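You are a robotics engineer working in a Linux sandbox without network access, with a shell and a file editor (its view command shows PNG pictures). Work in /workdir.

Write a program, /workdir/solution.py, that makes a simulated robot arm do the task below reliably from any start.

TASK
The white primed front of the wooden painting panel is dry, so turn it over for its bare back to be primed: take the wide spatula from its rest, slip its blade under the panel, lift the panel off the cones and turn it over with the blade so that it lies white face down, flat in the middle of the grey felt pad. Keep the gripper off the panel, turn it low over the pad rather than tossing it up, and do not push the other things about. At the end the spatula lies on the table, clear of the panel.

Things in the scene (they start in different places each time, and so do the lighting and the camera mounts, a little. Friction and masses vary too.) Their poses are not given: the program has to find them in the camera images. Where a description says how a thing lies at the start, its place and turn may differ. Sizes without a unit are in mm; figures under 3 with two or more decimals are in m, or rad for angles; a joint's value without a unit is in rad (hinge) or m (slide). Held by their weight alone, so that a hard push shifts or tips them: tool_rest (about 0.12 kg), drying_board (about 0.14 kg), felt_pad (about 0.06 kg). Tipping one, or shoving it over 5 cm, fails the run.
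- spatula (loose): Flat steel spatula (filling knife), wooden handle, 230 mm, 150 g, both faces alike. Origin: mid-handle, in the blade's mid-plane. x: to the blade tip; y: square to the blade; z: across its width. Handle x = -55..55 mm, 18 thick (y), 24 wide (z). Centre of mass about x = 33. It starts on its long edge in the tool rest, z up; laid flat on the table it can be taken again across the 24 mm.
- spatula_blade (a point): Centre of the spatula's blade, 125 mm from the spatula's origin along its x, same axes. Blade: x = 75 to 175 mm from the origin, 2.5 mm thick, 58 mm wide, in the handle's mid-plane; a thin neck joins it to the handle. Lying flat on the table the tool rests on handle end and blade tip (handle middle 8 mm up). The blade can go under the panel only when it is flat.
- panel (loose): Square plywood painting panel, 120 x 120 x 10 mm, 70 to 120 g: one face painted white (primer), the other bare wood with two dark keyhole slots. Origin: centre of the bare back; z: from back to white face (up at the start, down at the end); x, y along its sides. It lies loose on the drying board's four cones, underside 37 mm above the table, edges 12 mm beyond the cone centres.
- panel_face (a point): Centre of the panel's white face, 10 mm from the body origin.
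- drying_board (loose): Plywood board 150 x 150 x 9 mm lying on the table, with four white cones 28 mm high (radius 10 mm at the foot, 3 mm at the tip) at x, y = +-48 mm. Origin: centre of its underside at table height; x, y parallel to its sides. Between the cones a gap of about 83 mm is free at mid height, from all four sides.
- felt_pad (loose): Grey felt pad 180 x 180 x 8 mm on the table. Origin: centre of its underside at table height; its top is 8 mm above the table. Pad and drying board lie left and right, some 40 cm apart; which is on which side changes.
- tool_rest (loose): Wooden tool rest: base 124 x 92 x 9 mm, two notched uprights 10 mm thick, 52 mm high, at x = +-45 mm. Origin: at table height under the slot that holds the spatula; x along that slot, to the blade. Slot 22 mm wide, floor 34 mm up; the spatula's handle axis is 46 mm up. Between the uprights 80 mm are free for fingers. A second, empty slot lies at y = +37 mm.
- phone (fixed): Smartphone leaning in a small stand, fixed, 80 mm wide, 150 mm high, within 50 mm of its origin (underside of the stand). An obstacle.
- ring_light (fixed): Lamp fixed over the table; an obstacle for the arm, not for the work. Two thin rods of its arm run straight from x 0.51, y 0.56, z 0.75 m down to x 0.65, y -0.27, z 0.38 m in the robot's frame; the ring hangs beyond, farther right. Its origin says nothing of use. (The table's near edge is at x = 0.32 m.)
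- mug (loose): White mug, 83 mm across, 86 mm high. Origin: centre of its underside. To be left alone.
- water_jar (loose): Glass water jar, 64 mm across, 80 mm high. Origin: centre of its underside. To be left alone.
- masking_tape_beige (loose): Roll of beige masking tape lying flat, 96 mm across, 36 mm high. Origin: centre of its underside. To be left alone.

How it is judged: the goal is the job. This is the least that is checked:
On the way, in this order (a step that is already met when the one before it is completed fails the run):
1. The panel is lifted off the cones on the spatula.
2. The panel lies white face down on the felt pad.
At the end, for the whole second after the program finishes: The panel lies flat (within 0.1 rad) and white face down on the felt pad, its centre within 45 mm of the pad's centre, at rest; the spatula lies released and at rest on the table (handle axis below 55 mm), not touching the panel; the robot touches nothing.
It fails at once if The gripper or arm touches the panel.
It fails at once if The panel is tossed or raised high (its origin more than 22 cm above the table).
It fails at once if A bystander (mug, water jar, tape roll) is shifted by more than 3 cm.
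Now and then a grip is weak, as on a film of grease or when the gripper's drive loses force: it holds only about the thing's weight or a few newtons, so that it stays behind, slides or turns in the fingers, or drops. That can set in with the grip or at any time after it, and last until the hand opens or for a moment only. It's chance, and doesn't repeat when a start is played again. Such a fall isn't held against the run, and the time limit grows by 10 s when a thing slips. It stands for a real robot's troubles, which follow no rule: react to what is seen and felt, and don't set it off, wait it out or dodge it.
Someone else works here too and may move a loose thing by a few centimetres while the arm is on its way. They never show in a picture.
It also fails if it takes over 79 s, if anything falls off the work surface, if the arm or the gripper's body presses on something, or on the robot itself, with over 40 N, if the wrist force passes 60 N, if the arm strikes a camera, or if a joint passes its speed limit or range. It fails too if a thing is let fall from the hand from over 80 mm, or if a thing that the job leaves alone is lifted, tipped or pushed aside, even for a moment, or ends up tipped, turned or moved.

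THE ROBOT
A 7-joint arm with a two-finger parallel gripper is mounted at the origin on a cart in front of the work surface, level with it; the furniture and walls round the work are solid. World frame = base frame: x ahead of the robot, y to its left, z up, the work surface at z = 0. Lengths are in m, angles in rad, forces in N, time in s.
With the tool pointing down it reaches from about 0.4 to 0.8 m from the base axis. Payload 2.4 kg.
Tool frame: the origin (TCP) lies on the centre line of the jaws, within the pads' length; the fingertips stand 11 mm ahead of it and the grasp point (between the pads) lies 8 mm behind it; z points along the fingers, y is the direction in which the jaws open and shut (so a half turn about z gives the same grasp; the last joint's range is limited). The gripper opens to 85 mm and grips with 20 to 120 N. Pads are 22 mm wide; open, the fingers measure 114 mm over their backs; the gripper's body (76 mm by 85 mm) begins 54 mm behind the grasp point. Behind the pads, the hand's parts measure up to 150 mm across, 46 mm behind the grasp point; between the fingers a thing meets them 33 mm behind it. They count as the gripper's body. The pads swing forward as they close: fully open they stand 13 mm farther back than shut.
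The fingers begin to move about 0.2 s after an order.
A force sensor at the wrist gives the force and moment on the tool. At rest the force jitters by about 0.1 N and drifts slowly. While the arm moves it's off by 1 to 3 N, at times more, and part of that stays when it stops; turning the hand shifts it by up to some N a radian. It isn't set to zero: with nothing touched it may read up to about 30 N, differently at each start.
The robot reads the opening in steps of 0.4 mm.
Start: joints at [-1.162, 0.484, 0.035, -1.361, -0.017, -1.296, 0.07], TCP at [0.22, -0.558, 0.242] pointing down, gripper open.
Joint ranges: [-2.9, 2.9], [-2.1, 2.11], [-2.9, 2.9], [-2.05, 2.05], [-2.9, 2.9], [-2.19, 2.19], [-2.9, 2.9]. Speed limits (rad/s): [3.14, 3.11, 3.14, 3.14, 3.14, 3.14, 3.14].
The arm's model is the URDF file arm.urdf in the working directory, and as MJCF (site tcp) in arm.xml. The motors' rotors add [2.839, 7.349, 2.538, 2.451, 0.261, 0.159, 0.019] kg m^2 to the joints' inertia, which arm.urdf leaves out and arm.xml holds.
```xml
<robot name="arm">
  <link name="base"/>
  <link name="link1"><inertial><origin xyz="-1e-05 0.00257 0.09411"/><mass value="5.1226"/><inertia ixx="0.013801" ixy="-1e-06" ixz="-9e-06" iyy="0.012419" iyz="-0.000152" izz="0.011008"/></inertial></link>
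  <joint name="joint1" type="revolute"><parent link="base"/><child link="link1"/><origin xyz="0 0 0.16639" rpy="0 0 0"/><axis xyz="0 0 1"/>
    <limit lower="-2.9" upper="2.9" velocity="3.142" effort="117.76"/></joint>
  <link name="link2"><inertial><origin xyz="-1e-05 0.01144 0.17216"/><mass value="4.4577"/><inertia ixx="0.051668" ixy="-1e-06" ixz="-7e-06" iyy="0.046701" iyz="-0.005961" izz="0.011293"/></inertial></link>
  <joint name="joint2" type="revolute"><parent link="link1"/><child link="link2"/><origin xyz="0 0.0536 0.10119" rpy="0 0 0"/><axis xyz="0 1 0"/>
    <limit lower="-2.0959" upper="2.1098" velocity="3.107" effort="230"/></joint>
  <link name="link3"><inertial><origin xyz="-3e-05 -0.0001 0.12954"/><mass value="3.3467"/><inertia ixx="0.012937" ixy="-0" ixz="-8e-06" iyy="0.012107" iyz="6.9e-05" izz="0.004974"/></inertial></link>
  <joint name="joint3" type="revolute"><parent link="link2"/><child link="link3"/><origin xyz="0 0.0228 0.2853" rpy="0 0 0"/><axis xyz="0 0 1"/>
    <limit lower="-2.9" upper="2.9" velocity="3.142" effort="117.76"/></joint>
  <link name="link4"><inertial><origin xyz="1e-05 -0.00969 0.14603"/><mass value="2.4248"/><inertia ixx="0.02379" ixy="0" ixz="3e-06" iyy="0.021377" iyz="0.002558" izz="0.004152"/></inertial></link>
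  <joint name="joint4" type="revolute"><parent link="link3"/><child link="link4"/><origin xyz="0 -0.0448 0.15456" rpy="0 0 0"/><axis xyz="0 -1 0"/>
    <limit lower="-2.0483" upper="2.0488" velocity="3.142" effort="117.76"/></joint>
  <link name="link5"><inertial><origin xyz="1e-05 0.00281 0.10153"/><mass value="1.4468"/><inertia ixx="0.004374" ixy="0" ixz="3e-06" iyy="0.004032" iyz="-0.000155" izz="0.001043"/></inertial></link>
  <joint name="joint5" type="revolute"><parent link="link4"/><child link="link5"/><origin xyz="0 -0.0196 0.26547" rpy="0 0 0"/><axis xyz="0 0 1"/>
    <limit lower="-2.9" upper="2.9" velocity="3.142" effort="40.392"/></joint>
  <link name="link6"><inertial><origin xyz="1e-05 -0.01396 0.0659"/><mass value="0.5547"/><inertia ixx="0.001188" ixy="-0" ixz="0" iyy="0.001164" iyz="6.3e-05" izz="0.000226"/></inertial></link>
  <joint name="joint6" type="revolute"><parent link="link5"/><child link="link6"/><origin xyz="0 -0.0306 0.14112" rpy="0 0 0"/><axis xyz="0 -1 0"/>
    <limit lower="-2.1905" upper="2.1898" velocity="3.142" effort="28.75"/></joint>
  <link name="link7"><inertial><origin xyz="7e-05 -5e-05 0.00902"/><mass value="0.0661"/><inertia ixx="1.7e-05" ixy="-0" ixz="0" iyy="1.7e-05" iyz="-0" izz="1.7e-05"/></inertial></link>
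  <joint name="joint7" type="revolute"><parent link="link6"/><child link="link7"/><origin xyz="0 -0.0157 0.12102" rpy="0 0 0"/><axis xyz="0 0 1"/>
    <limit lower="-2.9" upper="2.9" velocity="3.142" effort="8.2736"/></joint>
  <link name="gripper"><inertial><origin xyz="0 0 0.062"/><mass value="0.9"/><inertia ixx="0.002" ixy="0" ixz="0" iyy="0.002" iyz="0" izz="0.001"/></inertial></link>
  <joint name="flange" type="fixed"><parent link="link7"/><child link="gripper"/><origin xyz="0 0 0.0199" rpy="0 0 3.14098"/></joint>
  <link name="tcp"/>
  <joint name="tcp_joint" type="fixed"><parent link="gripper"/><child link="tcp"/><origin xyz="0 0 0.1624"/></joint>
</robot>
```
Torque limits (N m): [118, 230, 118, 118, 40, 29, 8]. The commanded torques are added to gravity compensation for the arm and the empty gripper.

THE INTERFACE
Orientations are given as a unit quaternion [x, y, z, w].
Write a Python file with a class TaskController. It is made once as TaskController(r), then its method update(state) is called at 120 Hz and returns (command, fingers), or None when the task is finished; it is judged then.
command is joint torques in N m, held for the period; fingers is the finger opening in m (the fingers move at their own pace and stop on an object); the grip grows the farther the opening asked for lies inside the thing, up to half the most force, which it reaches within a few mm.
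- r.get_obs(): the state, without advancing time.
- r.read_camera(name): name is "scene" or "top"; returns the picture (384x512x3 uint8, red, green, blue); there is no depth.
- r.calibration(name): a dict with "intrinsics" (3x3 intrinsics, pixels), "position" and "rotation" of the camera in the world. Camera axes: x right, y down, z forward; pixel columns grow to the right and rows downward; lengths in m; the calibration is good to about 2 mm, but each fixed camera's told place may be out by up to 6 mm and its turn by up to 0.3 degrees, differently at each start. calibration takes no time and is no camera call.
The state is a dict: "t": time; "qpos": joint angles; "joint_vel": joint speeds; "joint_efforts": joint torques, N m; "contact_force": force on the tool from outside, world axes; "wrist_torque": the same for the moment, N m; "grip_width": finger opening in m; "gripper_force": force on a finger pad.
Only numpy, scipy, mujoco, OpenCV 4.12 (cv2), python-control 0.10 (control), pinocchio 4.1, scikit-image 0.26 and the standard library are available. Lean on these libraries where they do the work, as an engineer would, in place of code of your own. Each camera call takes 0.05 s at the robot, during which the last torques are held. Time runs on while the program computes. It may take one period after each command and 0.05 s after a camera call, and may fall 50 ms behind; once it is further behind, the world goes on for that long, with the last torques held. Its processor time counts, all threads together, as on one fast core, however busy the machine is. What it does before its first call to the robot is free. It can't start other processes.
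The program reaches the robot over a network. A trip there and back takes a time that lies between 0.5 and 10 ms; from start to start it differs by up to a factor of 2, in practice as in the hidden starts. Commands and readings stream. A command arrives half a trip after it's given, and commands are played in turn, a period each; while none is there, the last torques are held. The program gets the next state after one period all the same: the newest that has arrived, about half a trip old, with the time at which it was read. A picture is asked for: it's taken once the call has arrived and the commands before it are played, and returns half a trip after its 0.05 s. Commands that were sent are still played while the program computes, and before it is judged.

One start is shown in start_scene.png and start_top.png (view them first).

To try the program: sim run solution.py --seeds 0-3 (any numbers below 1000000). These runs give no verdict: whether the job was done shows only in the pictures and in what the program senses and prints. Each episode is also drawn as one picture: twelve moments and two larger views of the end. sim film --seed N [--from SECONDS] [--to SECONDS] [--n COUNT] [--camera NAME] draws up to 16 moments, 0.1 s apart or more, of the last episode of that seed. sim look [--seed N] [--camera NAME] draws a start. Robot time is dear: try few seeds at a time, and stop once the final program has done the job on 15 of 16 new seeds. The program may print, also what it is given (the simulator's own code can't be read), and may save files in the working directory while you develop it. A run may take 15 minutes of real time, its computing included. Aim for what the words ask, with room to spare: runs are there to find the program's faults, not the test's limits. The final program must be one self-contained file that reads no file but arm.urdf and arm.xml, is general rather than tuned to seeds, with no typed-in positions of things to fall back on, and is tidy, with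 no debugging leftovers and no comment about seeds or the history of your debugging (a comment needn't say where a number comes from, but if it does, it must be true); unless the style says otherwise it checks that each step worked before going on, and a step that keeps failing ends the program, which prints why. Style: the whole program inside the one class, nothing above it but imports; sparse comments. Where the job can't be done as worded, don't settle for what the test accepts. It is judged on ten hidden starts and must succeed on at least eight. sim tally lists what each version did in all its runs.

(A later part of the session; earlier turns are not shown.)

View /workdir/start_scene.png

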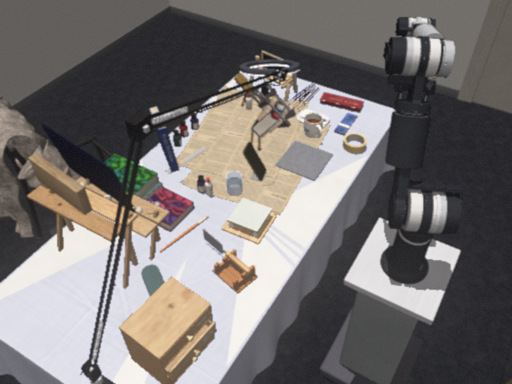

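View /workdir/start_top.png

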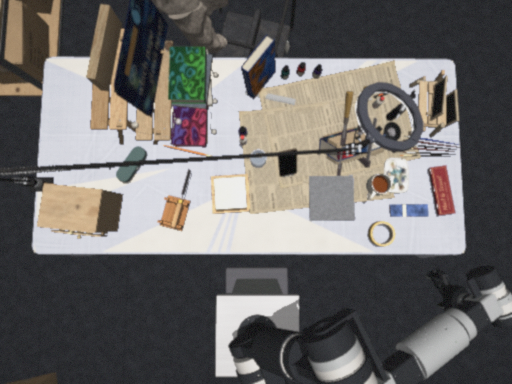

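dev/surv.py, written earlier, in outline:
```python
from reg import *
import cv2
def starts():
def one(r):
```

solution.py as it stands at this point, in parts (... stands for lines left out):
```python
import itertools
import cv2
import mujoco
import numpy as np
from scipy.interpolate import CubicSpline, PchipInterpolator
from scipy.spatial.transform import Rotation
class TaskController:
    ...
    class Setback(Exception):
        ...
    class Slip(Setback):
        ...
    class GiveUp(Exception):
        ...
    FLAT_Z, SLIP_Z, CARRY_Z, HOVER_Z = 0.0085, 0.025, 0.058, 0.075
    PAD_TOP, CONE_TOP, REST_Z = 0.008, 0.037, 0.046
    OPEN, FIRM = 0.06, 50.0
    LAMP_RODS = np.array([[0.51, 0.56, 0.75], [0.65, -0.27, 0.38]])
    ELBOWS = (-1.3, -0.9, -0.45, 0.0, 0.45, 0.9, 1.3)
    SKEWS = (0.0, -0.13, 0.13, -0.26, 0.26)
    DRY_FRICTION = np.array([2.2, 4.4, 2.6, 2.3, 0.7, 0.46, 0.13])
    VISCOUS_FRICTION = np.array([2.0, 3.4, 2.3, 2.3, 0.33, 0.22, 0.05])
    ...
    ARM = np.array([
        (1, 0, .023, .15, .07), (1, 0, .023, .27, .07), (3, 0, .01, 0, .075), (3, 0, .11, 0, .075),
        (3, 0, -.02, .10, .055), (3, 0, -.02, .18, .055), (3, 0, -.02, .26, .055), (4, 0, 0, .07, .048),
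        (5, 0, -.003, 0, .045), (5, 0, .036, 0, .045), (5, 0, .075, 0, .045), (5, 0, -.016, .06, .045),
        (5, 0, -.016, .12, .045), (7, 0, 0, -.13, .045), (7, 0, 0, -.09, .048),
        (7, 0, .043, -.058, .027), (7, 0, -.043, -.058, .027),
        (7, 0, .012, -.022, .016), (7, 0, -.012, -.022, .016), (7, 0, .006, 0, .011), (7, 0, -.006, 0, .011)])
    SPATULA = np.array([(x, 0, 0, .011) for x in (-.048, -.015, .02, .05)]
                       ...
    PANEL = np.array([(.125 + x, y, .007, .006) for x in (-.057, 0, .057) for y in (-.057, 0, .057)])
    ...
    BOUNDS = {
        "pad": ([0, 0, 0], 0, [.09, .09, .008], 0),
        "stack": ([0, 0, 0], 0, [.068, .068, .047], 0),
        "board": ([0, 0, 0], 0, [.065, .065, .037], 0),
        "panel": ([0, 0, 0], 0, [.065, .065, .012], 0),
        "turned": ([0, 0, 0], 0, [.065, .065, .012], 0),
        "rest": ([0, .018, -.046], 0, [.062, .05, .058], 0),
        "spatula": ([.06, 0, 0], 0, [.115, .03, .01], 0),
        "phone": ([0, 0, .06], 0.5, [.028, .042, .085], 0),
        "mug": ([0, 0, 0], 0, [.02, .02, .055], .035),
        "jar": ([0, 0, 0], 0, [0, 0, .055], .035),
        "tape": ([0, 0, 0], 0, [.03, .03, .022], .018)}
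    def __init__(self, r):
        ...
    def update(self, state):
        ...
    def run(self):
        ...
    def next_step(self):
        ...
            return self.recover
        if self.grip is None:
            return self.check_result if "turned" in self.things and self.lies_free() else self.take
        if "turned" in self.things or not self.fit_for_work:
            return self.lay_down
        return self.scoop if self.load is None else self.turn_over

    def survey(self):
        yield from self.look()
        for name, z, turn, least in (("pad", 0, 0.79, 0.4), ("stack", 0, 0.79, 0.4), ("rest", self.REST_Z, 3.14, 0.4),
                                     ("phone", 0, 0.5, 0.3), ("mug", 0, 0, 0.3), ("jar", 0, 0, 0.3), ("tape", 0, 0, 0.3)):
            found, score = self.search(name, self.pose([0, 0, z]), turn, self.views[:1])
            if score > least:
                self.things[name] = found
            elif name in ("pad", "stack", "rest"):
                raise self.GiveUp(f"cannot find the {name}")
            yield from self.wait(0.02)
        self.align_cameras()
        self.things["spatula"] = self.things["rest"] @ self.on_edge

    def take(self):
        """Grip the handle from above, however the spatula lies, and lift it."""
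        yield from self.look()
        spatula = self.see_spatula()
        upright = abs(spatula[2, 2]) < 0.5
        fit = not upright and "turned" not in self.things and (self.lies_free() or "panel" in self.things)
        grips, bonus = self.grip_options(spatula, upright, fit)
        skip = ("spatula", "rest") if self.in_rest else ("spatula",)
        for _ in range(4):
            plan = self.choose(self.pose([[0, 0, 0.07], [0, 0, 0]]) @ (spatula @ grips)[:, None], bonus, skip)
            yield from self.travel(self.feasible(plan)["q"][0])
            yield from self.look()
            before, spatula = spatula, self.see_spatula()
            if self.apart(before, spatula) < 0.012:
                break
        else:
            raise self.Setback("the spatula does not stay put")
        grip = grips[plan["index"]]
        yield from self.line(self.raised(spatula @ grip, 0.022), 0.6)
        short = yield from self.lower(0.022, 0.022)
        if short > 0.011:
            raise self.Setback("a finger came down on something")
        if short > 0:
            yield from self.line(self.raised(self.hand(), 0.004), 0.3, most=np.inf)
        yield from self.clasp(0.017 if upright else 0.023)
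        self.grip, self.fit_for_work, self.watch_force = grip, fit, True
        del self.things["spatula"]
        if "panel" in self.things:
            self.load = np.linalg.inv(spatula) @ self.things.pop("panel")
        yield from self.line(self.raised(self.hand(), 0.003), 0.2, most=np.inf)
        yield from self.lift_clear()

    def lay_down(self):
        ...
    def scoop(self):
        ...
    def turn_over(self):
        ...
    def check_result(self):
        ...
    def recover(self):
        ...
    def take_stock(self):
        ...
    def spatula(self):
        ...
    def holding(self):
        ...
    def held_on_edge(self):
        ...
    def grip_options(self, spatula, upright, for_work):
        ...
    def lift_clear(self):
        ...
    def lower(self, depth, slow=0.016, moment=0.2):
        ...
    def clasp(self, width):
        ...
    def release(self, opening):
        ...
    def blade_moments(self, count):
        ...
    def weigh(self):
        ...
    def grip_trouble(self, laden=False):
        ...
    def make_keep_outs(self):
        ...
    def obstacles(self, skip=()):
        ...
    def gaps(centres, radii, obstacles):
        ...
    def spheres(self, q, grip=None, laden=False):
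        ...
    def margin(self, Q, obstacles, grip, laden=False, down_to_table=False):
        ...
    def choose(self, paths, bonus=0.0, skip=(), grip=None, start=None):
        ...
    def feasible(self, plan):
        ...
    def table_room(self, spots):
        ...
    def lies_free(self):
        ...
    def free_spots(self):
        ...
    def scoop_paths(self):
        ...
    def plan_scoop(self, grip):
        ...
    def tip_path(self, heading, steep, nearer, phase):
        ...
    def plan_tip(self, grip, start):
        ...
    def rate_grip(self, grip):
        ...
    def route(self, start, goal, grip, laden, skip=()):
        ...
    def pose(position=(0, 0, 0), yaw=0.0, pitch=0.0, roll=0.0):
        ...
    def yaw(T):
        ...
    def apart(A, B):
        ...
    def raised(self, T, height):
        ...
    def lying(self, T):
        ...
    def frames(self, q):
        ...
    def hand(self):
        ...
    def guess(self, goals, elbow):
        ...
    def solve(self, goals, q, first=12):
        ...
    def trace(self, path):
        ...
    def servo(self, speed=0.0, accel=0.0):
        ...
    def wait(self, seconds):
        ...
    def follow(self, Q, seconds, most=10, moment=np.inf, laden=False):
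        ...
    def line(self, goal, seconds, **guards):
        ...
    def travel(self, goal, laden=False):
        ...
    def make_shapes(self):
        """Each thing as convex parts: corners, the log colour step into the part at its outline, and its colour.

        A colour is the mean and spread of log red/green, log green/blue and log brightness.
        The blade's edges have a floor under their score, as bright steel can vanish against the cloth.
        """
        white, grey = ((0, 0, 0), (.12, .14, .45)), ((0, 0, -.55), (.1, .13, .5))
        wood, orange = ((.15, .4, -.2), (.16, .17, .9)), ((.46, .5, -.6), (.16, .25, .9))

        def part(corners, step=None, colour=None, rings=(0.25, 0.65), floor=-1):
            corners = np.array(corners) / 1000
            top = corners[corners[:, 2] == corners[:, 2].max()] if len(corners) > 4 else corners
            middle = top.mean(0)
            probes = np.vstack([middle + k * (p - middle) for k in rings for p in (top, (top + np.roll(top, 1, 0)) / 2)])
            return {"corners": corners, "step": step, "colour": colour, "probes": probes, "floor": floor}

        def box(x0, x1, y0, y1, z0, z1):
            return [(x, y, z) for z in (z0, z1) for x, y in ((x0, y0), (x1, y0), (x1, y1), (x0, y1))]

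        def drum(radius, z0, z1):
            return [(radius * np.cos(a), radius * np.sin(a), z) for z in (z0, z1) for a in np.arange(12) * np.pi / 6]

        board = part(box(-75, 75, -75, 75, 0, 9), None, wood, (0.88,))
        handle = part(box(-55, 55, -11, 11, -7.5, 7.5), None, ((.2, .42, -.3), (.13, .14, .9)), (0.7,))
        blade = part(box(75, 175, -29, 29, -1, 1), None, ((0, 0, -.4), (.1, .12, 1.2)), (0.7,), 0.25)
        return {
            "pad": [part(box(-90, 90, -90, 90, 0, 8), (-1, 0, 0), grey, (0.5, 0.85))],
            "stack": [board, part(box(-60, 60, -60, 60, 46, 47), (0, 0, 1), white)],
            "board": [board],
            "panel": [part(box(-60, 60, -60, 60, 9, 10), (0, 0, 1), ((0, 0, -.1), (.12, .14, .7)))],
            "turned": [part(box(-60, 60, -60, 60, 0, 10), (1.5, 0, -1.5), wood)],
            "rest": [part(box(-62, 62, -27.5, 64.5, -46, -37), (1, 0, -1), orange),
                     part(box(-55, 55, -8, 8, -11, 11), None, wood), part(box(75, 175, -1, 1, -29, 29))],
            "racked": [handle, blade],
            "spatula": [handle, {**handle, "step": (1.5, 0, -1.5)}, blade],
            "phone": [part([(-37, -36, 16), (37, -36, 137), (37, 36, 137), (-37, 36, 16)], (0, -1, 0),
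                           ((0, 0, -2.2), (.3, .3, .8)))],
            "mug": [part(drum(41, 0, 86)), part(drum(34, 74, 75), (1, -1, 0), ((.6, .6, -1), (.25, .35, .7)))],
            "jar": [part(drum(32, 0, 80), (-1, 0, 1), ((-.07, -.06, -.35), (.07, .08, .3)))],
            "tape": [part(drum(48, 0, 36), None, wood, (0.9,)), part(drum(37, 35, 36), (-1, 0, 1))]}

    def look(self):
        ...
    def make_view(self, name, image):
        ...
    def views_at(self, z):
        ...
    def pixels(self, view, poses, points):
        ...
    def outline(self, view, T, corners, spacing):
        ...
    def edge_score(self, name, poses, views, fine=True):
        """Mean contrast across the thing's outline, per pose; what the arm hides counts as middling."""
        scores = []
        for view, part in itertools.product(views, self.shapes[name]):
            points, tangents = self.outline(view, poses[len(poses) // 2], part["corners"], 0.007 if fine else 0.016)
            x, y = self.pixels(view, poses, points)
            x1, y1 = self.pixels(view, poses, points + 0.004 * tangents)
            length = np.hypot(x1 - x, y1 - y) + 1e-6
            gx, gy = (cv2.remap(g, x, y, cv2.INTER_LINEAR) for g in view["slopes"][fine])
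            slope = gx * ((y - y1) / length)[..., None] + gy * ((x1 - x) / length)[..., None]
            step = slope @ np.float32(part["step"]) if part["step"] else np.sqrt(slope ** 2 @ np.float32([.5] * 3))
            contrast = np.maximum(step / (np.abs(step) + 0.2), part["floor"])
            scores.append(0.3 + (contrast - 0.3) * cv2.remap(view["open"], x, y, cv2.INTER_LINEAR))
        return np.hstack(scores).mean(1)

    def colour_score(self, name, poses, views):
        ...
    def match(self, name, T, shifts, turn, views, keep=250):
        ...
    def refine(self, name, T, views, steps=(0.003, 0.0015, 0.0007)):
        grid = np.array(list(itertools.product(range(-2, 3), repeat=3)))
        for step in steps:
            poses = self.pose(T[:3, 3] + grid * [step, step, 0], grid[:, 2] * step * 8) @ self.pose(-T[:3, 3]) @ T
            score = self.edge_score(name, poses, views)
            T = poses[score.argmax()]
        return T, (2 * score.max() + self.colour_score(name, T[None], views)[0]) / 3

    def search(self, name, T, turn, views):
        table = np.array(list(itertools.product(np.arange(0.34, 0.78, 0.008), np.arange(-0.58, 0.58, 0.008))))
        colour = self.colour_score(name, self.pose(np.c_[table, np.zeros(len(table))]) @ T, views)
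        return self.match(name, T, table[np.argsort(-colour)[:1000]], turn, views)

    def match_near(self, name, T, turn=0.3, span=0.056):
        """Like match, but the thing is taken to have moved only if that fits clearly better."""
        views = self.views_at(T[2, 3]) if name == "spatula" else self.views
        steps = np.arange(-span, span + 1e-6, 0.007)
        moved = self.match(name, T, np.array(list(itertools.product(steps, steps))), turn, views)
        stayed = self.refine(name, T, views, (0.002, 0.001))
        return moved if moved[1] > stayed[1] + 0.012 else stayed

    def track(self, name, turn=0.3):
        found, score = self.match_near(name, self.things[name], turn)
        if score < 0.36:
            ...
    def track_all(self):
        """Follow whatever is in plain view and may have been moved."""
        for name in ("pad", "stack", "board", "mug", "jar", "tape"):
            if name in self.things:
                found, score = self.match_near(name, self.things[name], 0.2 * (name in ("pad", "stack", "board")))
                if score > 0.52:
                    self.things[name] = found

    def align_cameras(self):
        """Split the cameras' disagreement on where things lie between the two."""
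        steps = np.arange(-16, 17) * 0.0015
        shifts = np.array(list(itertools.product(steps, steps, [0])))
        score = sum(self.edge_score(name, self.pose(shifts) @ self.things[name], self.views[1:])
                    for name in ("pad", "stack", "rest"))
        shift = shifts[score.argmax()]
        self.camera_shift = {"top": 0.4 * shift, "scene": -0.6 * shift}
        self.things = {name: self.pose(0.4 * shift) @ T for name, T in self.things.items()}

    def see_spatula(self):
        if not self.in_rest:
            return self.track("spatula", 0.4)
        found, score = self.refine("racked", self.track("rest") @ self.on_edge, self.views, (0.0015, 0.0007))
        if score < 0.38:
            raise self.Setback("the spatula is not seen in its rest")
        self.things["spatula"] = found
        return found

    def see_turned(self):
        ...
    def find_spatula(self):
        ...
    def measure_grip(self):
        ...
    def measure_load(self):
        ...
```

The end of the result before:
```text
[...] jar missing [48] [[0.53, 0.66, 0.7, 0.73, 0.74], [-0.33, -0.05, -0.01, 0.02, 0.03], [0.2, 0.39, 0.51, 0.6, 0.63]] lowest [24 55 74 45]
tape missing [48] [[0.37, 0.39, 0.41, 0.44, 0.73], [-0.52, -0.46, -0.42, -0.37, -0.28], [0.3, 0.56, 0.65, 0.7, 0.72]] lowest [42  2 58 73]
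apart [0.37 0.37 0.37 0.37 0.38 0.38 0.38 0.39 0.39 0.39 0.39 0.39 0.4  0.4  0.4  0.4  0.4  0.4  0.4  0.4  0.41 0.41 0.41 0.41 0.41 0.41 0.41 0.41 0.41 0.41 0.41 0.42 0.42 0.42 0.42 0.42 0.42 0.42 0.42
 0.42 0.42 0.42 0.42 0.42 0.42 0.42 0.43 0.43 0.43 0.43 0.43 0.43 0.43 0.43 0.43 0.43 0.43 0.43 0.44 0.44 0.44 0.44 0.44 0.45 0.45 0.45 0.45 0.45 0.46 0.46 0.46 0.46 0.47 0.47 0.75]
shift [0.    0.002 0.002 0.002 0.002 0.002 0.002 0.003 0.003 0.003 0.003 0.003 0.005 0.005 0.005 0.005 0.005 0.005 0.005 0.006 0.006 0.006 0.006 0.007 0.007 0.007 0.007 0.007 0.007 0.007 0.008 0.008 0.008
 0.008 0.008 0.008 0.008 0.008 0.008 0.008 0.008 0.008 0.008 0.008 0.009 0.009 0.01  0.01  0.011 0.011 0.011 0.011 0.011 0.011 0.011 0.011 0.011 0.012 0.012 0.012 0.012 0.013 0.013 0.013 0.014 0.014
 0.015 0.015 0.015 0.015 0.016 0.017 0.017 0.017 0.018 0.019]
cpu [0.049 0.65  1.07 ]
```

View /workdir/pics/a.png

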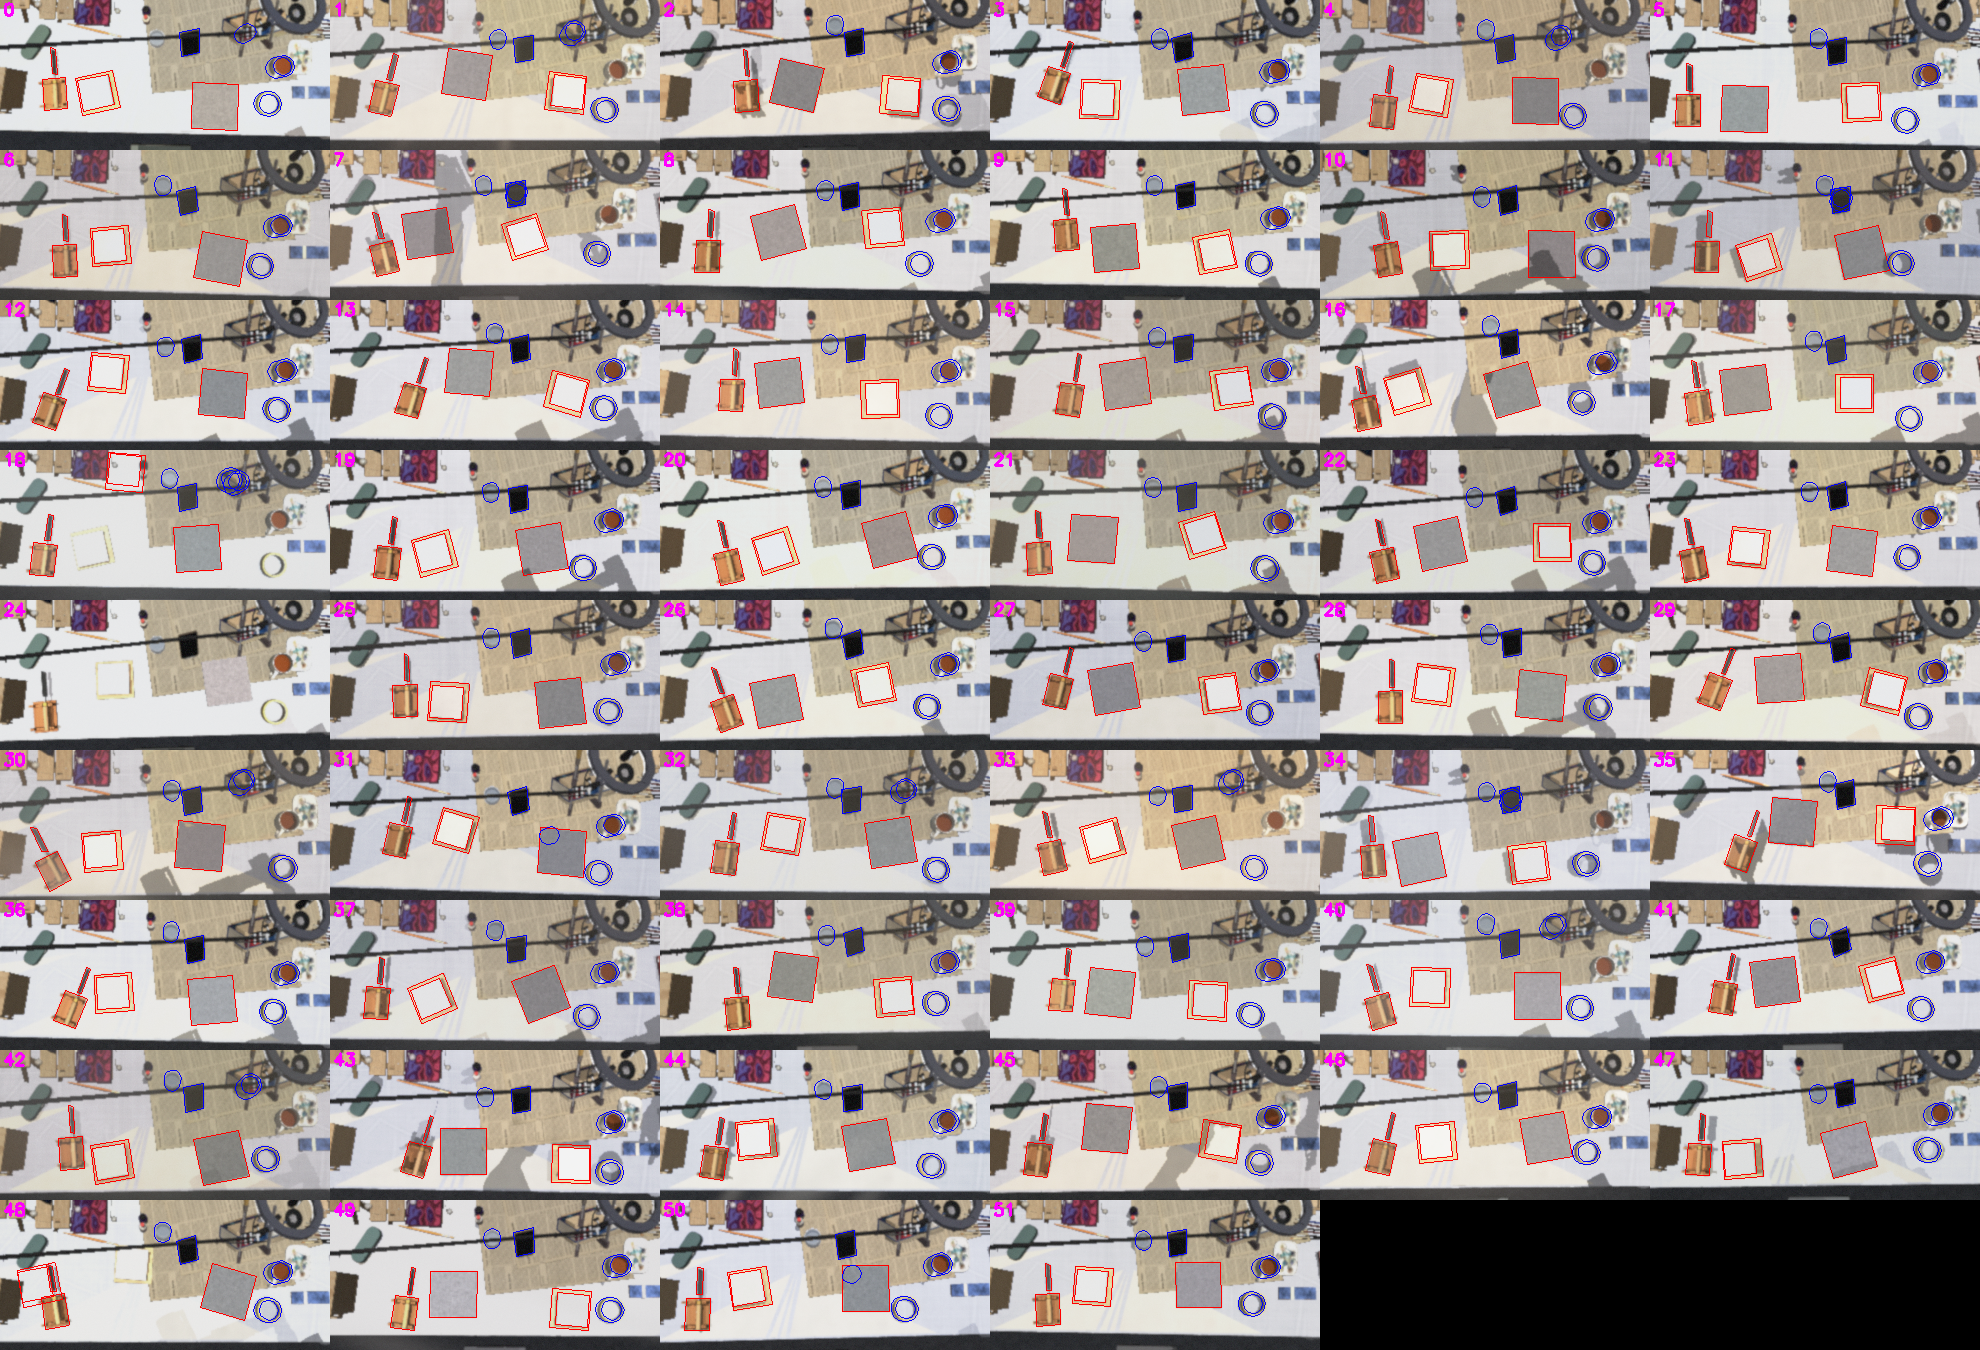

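```bash
cd /workdir/dev && cat > ana7.py <<'E'
from surv import *
S=starts();rows=[]
for i in(42,48,72,24):
    a,b=[s[2] for s in S[i]['shots']]
    rows.append(np.hstack([cv2.resize(a[120:260,95:425],None,fx=3,fy=3,interpolation=cv2.INTER_CUBIC),cv2.resize(b[100:310,150:400],None,fx=2,fy=2,interpolation=cv2.INTER_CUBIC)]))
    print(i,[np.percentile(m.reshape(-1,3),[97,99.9],axis=0).tolist() for m in(a,b)],S[i]['cal']['top']['position'])
save('a',np.vstack(rows))
E
python ana7.py
```

View /workdir/pics/a.png

```text
42 [[[228.0, 229.0, 228.0], [230.0, 230.0, 230.0]], [[241.0, 239.0, 239.0], [243.0, 241.0, 241.0]]] [0.449 0.007 1.334]
48 [[[232.0, 233.0, 234.0], [233.0, 234.0, 235.0]], [[234.0, 235.0, 238.0], [235.0, 237.0, 240.0]]] [ 0.459 -0.021  1.332]
72 [[[232.0, 232.0, 231.0], [234.0, 234.0, 233.0]], [[237.0, 236.0, 237.0], [238.0, 238.0, 239.0]]] [ 0.453 -0.014  1.324]
24 [[[231.0, 233.0, 235.0], [232.0, 234.0, 236.0]], [[237.0, 241.0, 242.0], [238.0, 242.0, 246.0]]] [ 0.456 -0.022  1.333]
```

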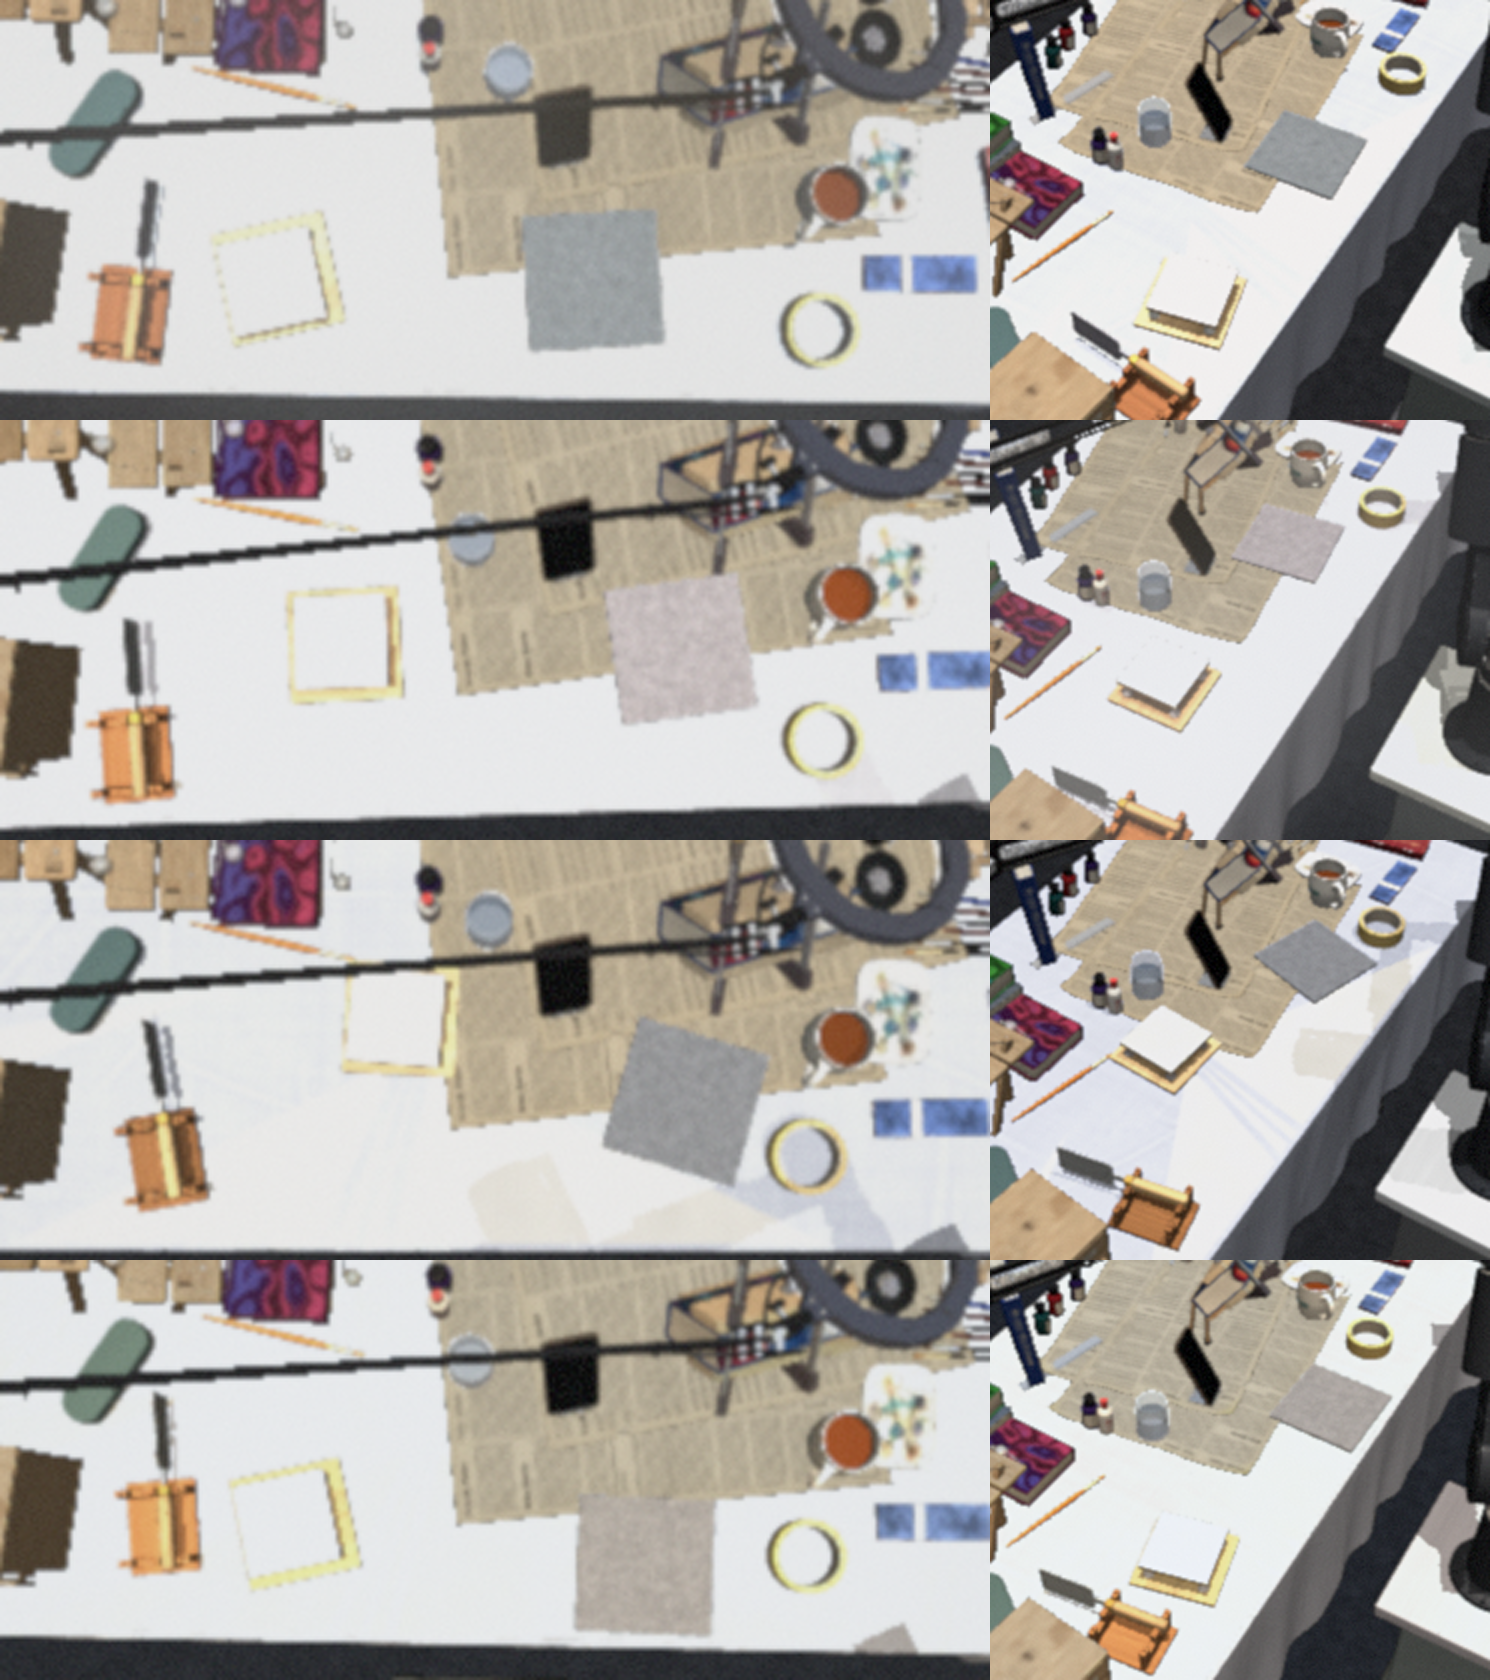

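```bash
cd /workdir && cp solution.py dev/sol_v67.py && python - <<'E'
s=open('solution.py').read()
a=s.index('    def survey(self):');b=s.index('    def take(self):')
s=s[:a]+'''    def survey(self):
        """Find the two plainest things from above, align the cameras on them, and find the others with both."""
        yield from self.look()
        for name, z, turn in (("rest", self.REST_Z, 3.14), ("pad", 0, 0.79), ("stack", 0, 0.79),
                              ("phone", 0, 0.5), ("tape", 0, 0), ("mug", 0, 0), ("jar", 0, 0)):
            needed = name in ("rest", "pad", "stack")
            found, score = self.search(name, self.pose([0, 0, z]), turn, self.views if "pad" in self.things else self.views[:1])
            if score > (0.38 if needed else 0.3):
                self.things[name] = found
            elif needed:
                raise self.GiveUp(f"cannot find the {name}")
            if name in ("pad", "stack"):
                self.align_cameras()
            yield from self.wait(0.02)
        self.things["spatula"] = self.things["rest"] @ self.on_edge

'''+s[b:]
a=s.index('    def search(self');b=s.index('    def match_near(')
s=s[:a]+'''    def search(self, name, T, turn, views):
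        """Look over the whole table, except where something else is known to stand."""
        table = np.array(list(itertools.product(np.arange(0.34, 0.78, 0.008), np.arange(-0.58, 0.58, 0.008), [0])))
        table = table[np.minimum(self.gaps(table, 0.02, self.obstacles()[len(self.keep_outs):] ),
                                 self.gaps(table + [0, 0, 0.13], 0, self.keep_outs)) > 0]
        if name == "stack":
            table = table[np.abs(np.abs(table[:, 1] - self.things["pad"][1, 3]) - 0.4) < 0.12]
        colour = self.colour_score(name, self.pose(table) @ T, views)
        return self.match(name, T, table[np.argsort(-colour)[:1000], :2], turn, views)

'''+s[b:]
a=s.index('    def align_cameras(self');b=s.index('    def see_spatula(')
s=s[:a]+'''    def align_cameras(self):
        """Split the cameras' disagreement on where things lie between the two."""
        steps = np.arange(-16, 17) * 0.0015
        shifts = np.array(list(itertools.product(steps, steps, [0])))
        things = {name: self.refine(name, T, self.views[:1], (0.0015, 0.0007))[0] for name, T in self.things.items()}
        shift = shifts[sum(self.edge_score(name, self.pose(shifts) @ T, self.views[1:]) for name, T in things.items()).argmax()]
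        self.camera_shift["top"] += 0.4 * shift
        self.camera_shift["scene"] -= 0.6 * shift
        self.things = {name: self.pose(0.4 * shift) @ T for name, T in things.items()}

'''+s[b:]
s=s.replace('''"pad": [part(box(-90, 90, -90, 90, 0, 8), (-1, 0, 0), grey, (0.5, 0.85))],''','''"pad": [part(box(-90, 90, -90, 90, 0, 8), [(-1, 0, 0), (-1.5, 0, 1.5)], grey, (0.5, 0.85))],''')
s=s.replace('''step = slope @ np.float32(part["step"]) if part["step"] else np.sqrt(slope ** 2 @ np.float32([.5] * 3))''','''if part["step"]:
                step = np.max([slope @ each for each in np.float32(part["step"]).reshape(-1, 3)], 0)
            else:
                step = np.sqrt(slope ** 2 @ np.float32([.5] * 3))''')
open('solution.py','w').write(s)
E
cd dev; OMP_NUM_THREADS=1 python surv.py new
```

View /workdir/pics/a.png

```text
pad missing [] [[0.42, 0.44, 0.49, 0.55, 0.58], [-0.3, -0.27, -0.17, 0.24, 0.26], [0.6, 0.65, 0.73, 0.78, 0.78]] lowest [48 24 73 44]
stack missing [] [[0.41, 0.42, 0.49, 0.55, 0.61], [-0.33, -0.3, 0.14, 0.26, 0.29], [0.5, 0.54, 0.6, 0.64, 0.65]] lowest [42  5 22 73]
rest missing [] [[0.39, 0.4, 0.43, 0.5, 0.52], [0.26, 0.3, 0.38, 0.44, 0.45], [0.54, 0.56, 0.64, 0.7, 0.72]] lowest [54 20 35 28]
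phone missing [] [[0.64, 0.65, 0.66, 0.66, 0.67], [-0.12, -0.12, -0.11, -0.11, -0.1], [0.62, 0.65, 0.73, 0.79, 0.8]] lowest [10 28 35 41]
mug missing [20] [[0.57, 0.57, 0.58, 0.58, 0.67], [-0.48, -0.48, -0.46, -0.45, -0.11], [0.3, 0.4, 0.5, 0.56, 0.57]] lowest [35 58 31 59]
jar missing [] [[0.66, 0.66, 0.7, 0.74, 0.74], [-0.06, -0.05, -0.01, 0.02, 0.03], [0.38, 0.4, 0.51, 0.61, 0.64]] lowest [45 44  8 41]
tape missing [] [[0.37, 0.39, 0.41, 0.44, 0.45], [-0.52, -0.46, -0.42, -0.38, -0.33], [0.53, 0.57, 0.65, 0.7, 0.72]] lowest [58 73 15 63]
apart [0.37 0.37 0.37 0.37 0.38 0.38 0.38 0.39 0.39 0.39 0.39 0.39 0.39 0.4  0.4  0.4  0.4  0.4  0.4  0.4  0.4  0.41 0.41 0.41 0.41 0.41 0.41 0.41 0.41 0.41 0.41 0.41 0.42 0.42 0.42 0.42 0.42 0.42 0.42
 0.42 0.42 0.42 0.42 0.42 0.42 0.42 0.43 0.43 0.43 0.43 0.43 0.43 0.43 0.43 0.43 0.43 0.43 0.43 0.44 0.44 0.44 0.44 0.44 0.44 0.44 0.45 0.45 0.45 0.45 0.45 0.46 0.46 0.46 0.46 0.47 0.47]
shift [0.002 0.002 0.002 0.002 0.002 0.002 0.003 0.003 0.003 0.003 0.003 0.003 0.005 0.005 0.005 0.005 0.005 0.005 0.005 0.005 0.006 0.006 0.006 0.006 0.006 0.006 0.007 0.007 0.007 0.007 0.007 0.007 0.008
 0.008 0.008 0.008 0.008 0.008 0.008 0.008 0.008 0.008 0.008 0.008 0.008 0.009 0.009 0.009 0.01  0.01  0.01  0.011 0.011 0.011 0.011 0.011 0.011 0.011 0.012 0.012 0.012 0.012 0.013 0.013 0.014 0.014
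 0.015 0.015 0.015 0.015 0.016 0.017 0.017 0.018 0.018 0.02 ]
cpu [0.74  0.924 1.701]
```

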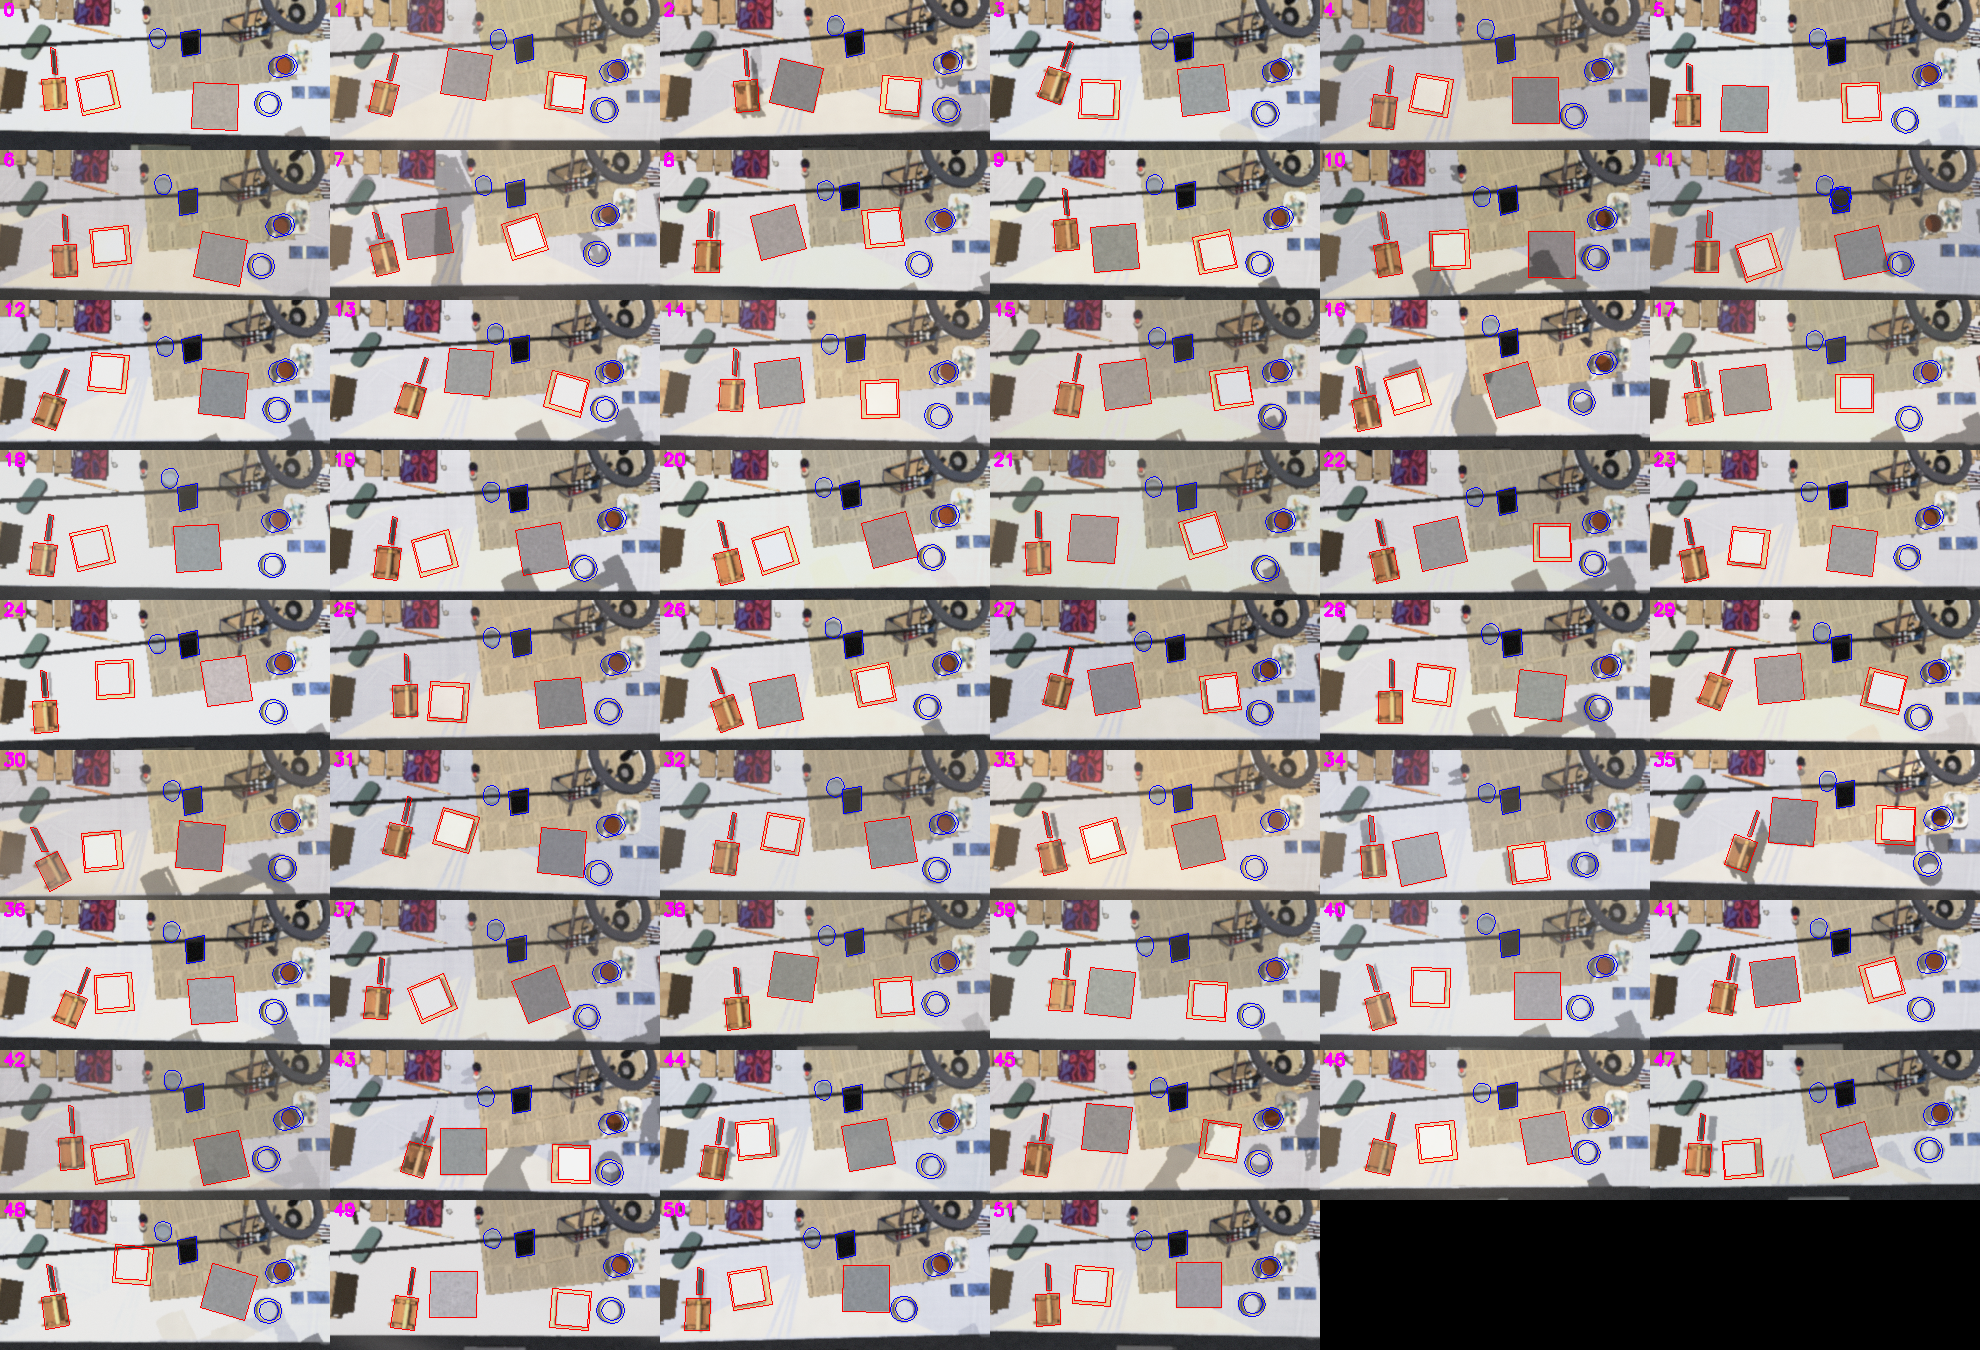

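```bash
cd /workdir/dev && cat > ana8.py <<'E'
from surv import *
S=starts();R=pickle.load(open('/tmp/surv_new.pkl','rb'))
out={}
for r,(th,sh,_) in zip(S,R):
    c=C(RR(r));setv(c,r,0);c.camera_shift=sh
    for n,(T,s) in th.items():
        if s<.36: continue
        for j,p in enumerate(c.shapes[n]):
            if p['colour']:
                for v in c.views:
                    x,y=c.pixels(v,T[None],p['probes']);out.setdefault((n,j,v['name'],str(p['colour'])),[]).append(np.median(cv2.remap(v['colour'],x,y,1)[0],0))
for k,v in out.items(): print(k,'\n   ',np.percentile(v,[0,5,50,95,100],axis=0).T.round(2).tolist())
E
OMP_NUM_THREADS=1 python ana8.py; cd ..; sim look --seed 318 --camera top; sim look --seed 324 --camera top
```

```text
('pad', 0, 'top', '((0, 0, -0.55), (0.1, 0.13, 0.5))') 
    [[-0.03, -0.02, 0.01, 0.05, 0.06], [-0.04, -0.04, 0.0, 0.05, 0.08], [-0.51, -0.47, -0.38, -0.27, -0.21]]
('pad', 0, 'scene', '((0, 0, -0.55), (0.1, 0.13, 0.5))') 
    [[-0.02, -0.02, 0.01, 0.06, 0.08], [-0.07, -0.06, -0.01, 0.04, 0.05], [-0.52, -0.5, -0.42, -0.33, -0.25]]
('stack', 0, 'top', '((0.15, 0.4, -0.2), (0.16, 0.17, 0.9))') 
    [[-0.0, 0.0, 0.07, 0.13, 0.16], [0.16, 0.19, 0.25, 0.3, 0.31], [-0.56, -0.17, -0.06, -0.01, 0.0]]
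('stack', 0, 'scene', '((0.15, 0.4, -0.2), (0.16, 0.17, 0.9))') 
    [[-0.0, 0.01, 0.09, 0.14, 0.17], [0.16, 0.2, 0.26, 0.32, 0.37], [-0.7, -0.17, -0.07, -0.01, 0.01]]
('stack', 1, 'top', '((0, 0, 0), (0.12, 0.14, 0.45))') 
    [[-0.01, -0.01, 0.0, 0.02, 0.05], [-0.02, -0.01, 0.0, 0.05, 0.08], [-0.01, -0.0, 0.01, 0.07, 0.08]]
('stack', 1, 'scene', '((0, 0, 0), (0.12, 0.14, 0.45))') 
    [[-0.02, -0.01, 0.0, 0.03, 0.04], [-0.02, -0.01, 0.02, 0.05, 0.07], [-0.03, -0.02, 0.0, 0.05, 0.08]]
('rest', 0, 'top', '((0.46, 0.5, -0.6), (0.16, 0.25, 0.9))') 
    [[0.2, 0.23, 0.31, 0.37, 0.39], [0.19, 0.25, 0.35, 0.4, 0.44], [-0.87, -0.64, -0.5, -0.38, -0.32]]
('rest', 0, 'scene', '((0.46, 0.5, -0.6), (0.16, 0.25, 0.9))') 
    [[0.22, 0.27, 0.36, 0.41, 0.45], [0.16, 0.24, 0.38, 0.43, 0.46], [-1.18, -1.05, -0.78, -0.57, -0.52]]
('rest', 1, 'top', '((0.15, 0.4, -0.2), (0.16, 0.17, 0.9))') 
    [[0.04, 0.1, 0.17, 0.23, 0.24], [0.23, 0.26, 0.31, 0.36, 0.37], [-0.79, -0.32, -0.22, -0.13, -0.05]]
('rest', 1, 'scene', '((0.15, 0.4, -0.2), (0.16, 0.17, 0.9))') 
    [[0.04, 0.11, 0.19, 0.24, 0.25], [0.24, 0.27, 0.32, 0.37, 0.38], [-0.81, -0.34, -0.21, -0.12, -0.06]]
('phone', 0, 'top', '((0, 0, -2.2), (0.3, 0.3, 0.8))') 
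    [[-0.07, -0.04, 0.01, 0.07, 0.09], [-0.06, -0.04, 0.01, 0.12, 0.15], [-2.28, -2.24, -2.12, -1.13, -1.08]]
('phone', 0, 'scene', '((0, 0, -2.2), (0.3, 0.3, 0.8))') 
    [[-0.08, -0.07, 0.02, 0.1, 0.11], [-0.1, -0.07, 0.02, 0.13, 0.15], [-2.77, -2.72, -2.59, -1.25, -1.18]]
('mug', 1, 'top', '((0.6, 0.6, -1), (0.25, 0.35, 0.7))') 
    [[0.32, 0.37, 0.53, 0.59, 0.6], [0.16, 0.22, 0.48, 0.53, 0.54], [-1.34, -1.19, -1.05, -0.85, -0.81]]
('mug', 1, 'scene', '((0.6, 0.6, -1), (0.25, 0.35, 0.7))') 
    [[0.08, 0.1, 0.23, 0.33, 0.4], [0.08, 0.09, 0.15, 0.23, 0.3], [-1.12, -1.06, -0.88, -0.57, -0.28]]
('jar', 0, 'top', '((-0.07, -0.06, -0.35), (0.07, 0.08, 0.3))') 
    [[-0.06, -0.05, -0.03, -0.01, 0.03], [-0.06, -0.06, -0.04, 0.0, 0.05], [-0.71, -0.62, -0.37, -0.27, -0.21]]
('jar', 0, 'scene', '((-0.07, -0.06, -0.35), (0.07, 0.08, 0.3))') 
    [[-0.01, -0.01, 0.01, 0.04, 0.05], [-0.06, -0.05, -0.02, 0.02, 0.03], [-0.34, -0.33, -0.26, -0.2, -0.18]]
('tape', 0, 'top', '((0.15, 0.4, -0.2), (0.16, 0.17, 0.9))') 
    [[0.0, 0.0, 0.08, 0.12, 0.13], [0.17, 0.21, 0.26, 0.31, 0.34], [-0.48, -0.41, -0.23, -0.11, -0.07]]
('tape', 0, 'scene', '((0.15, 0.4, -0.2), (0.16, 0.17, 0.9))') 
    [[0.01, 0.04, 0.1, 0.13, 0.15], [0.19, 0.21, 0.27, 0.33, 0.35], [-0.5, -0.43, -0.26, -0.14, -0.12]]
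picture: /workdir/pics/look_4.png
picture: /workdir/pics/look_5.png
```

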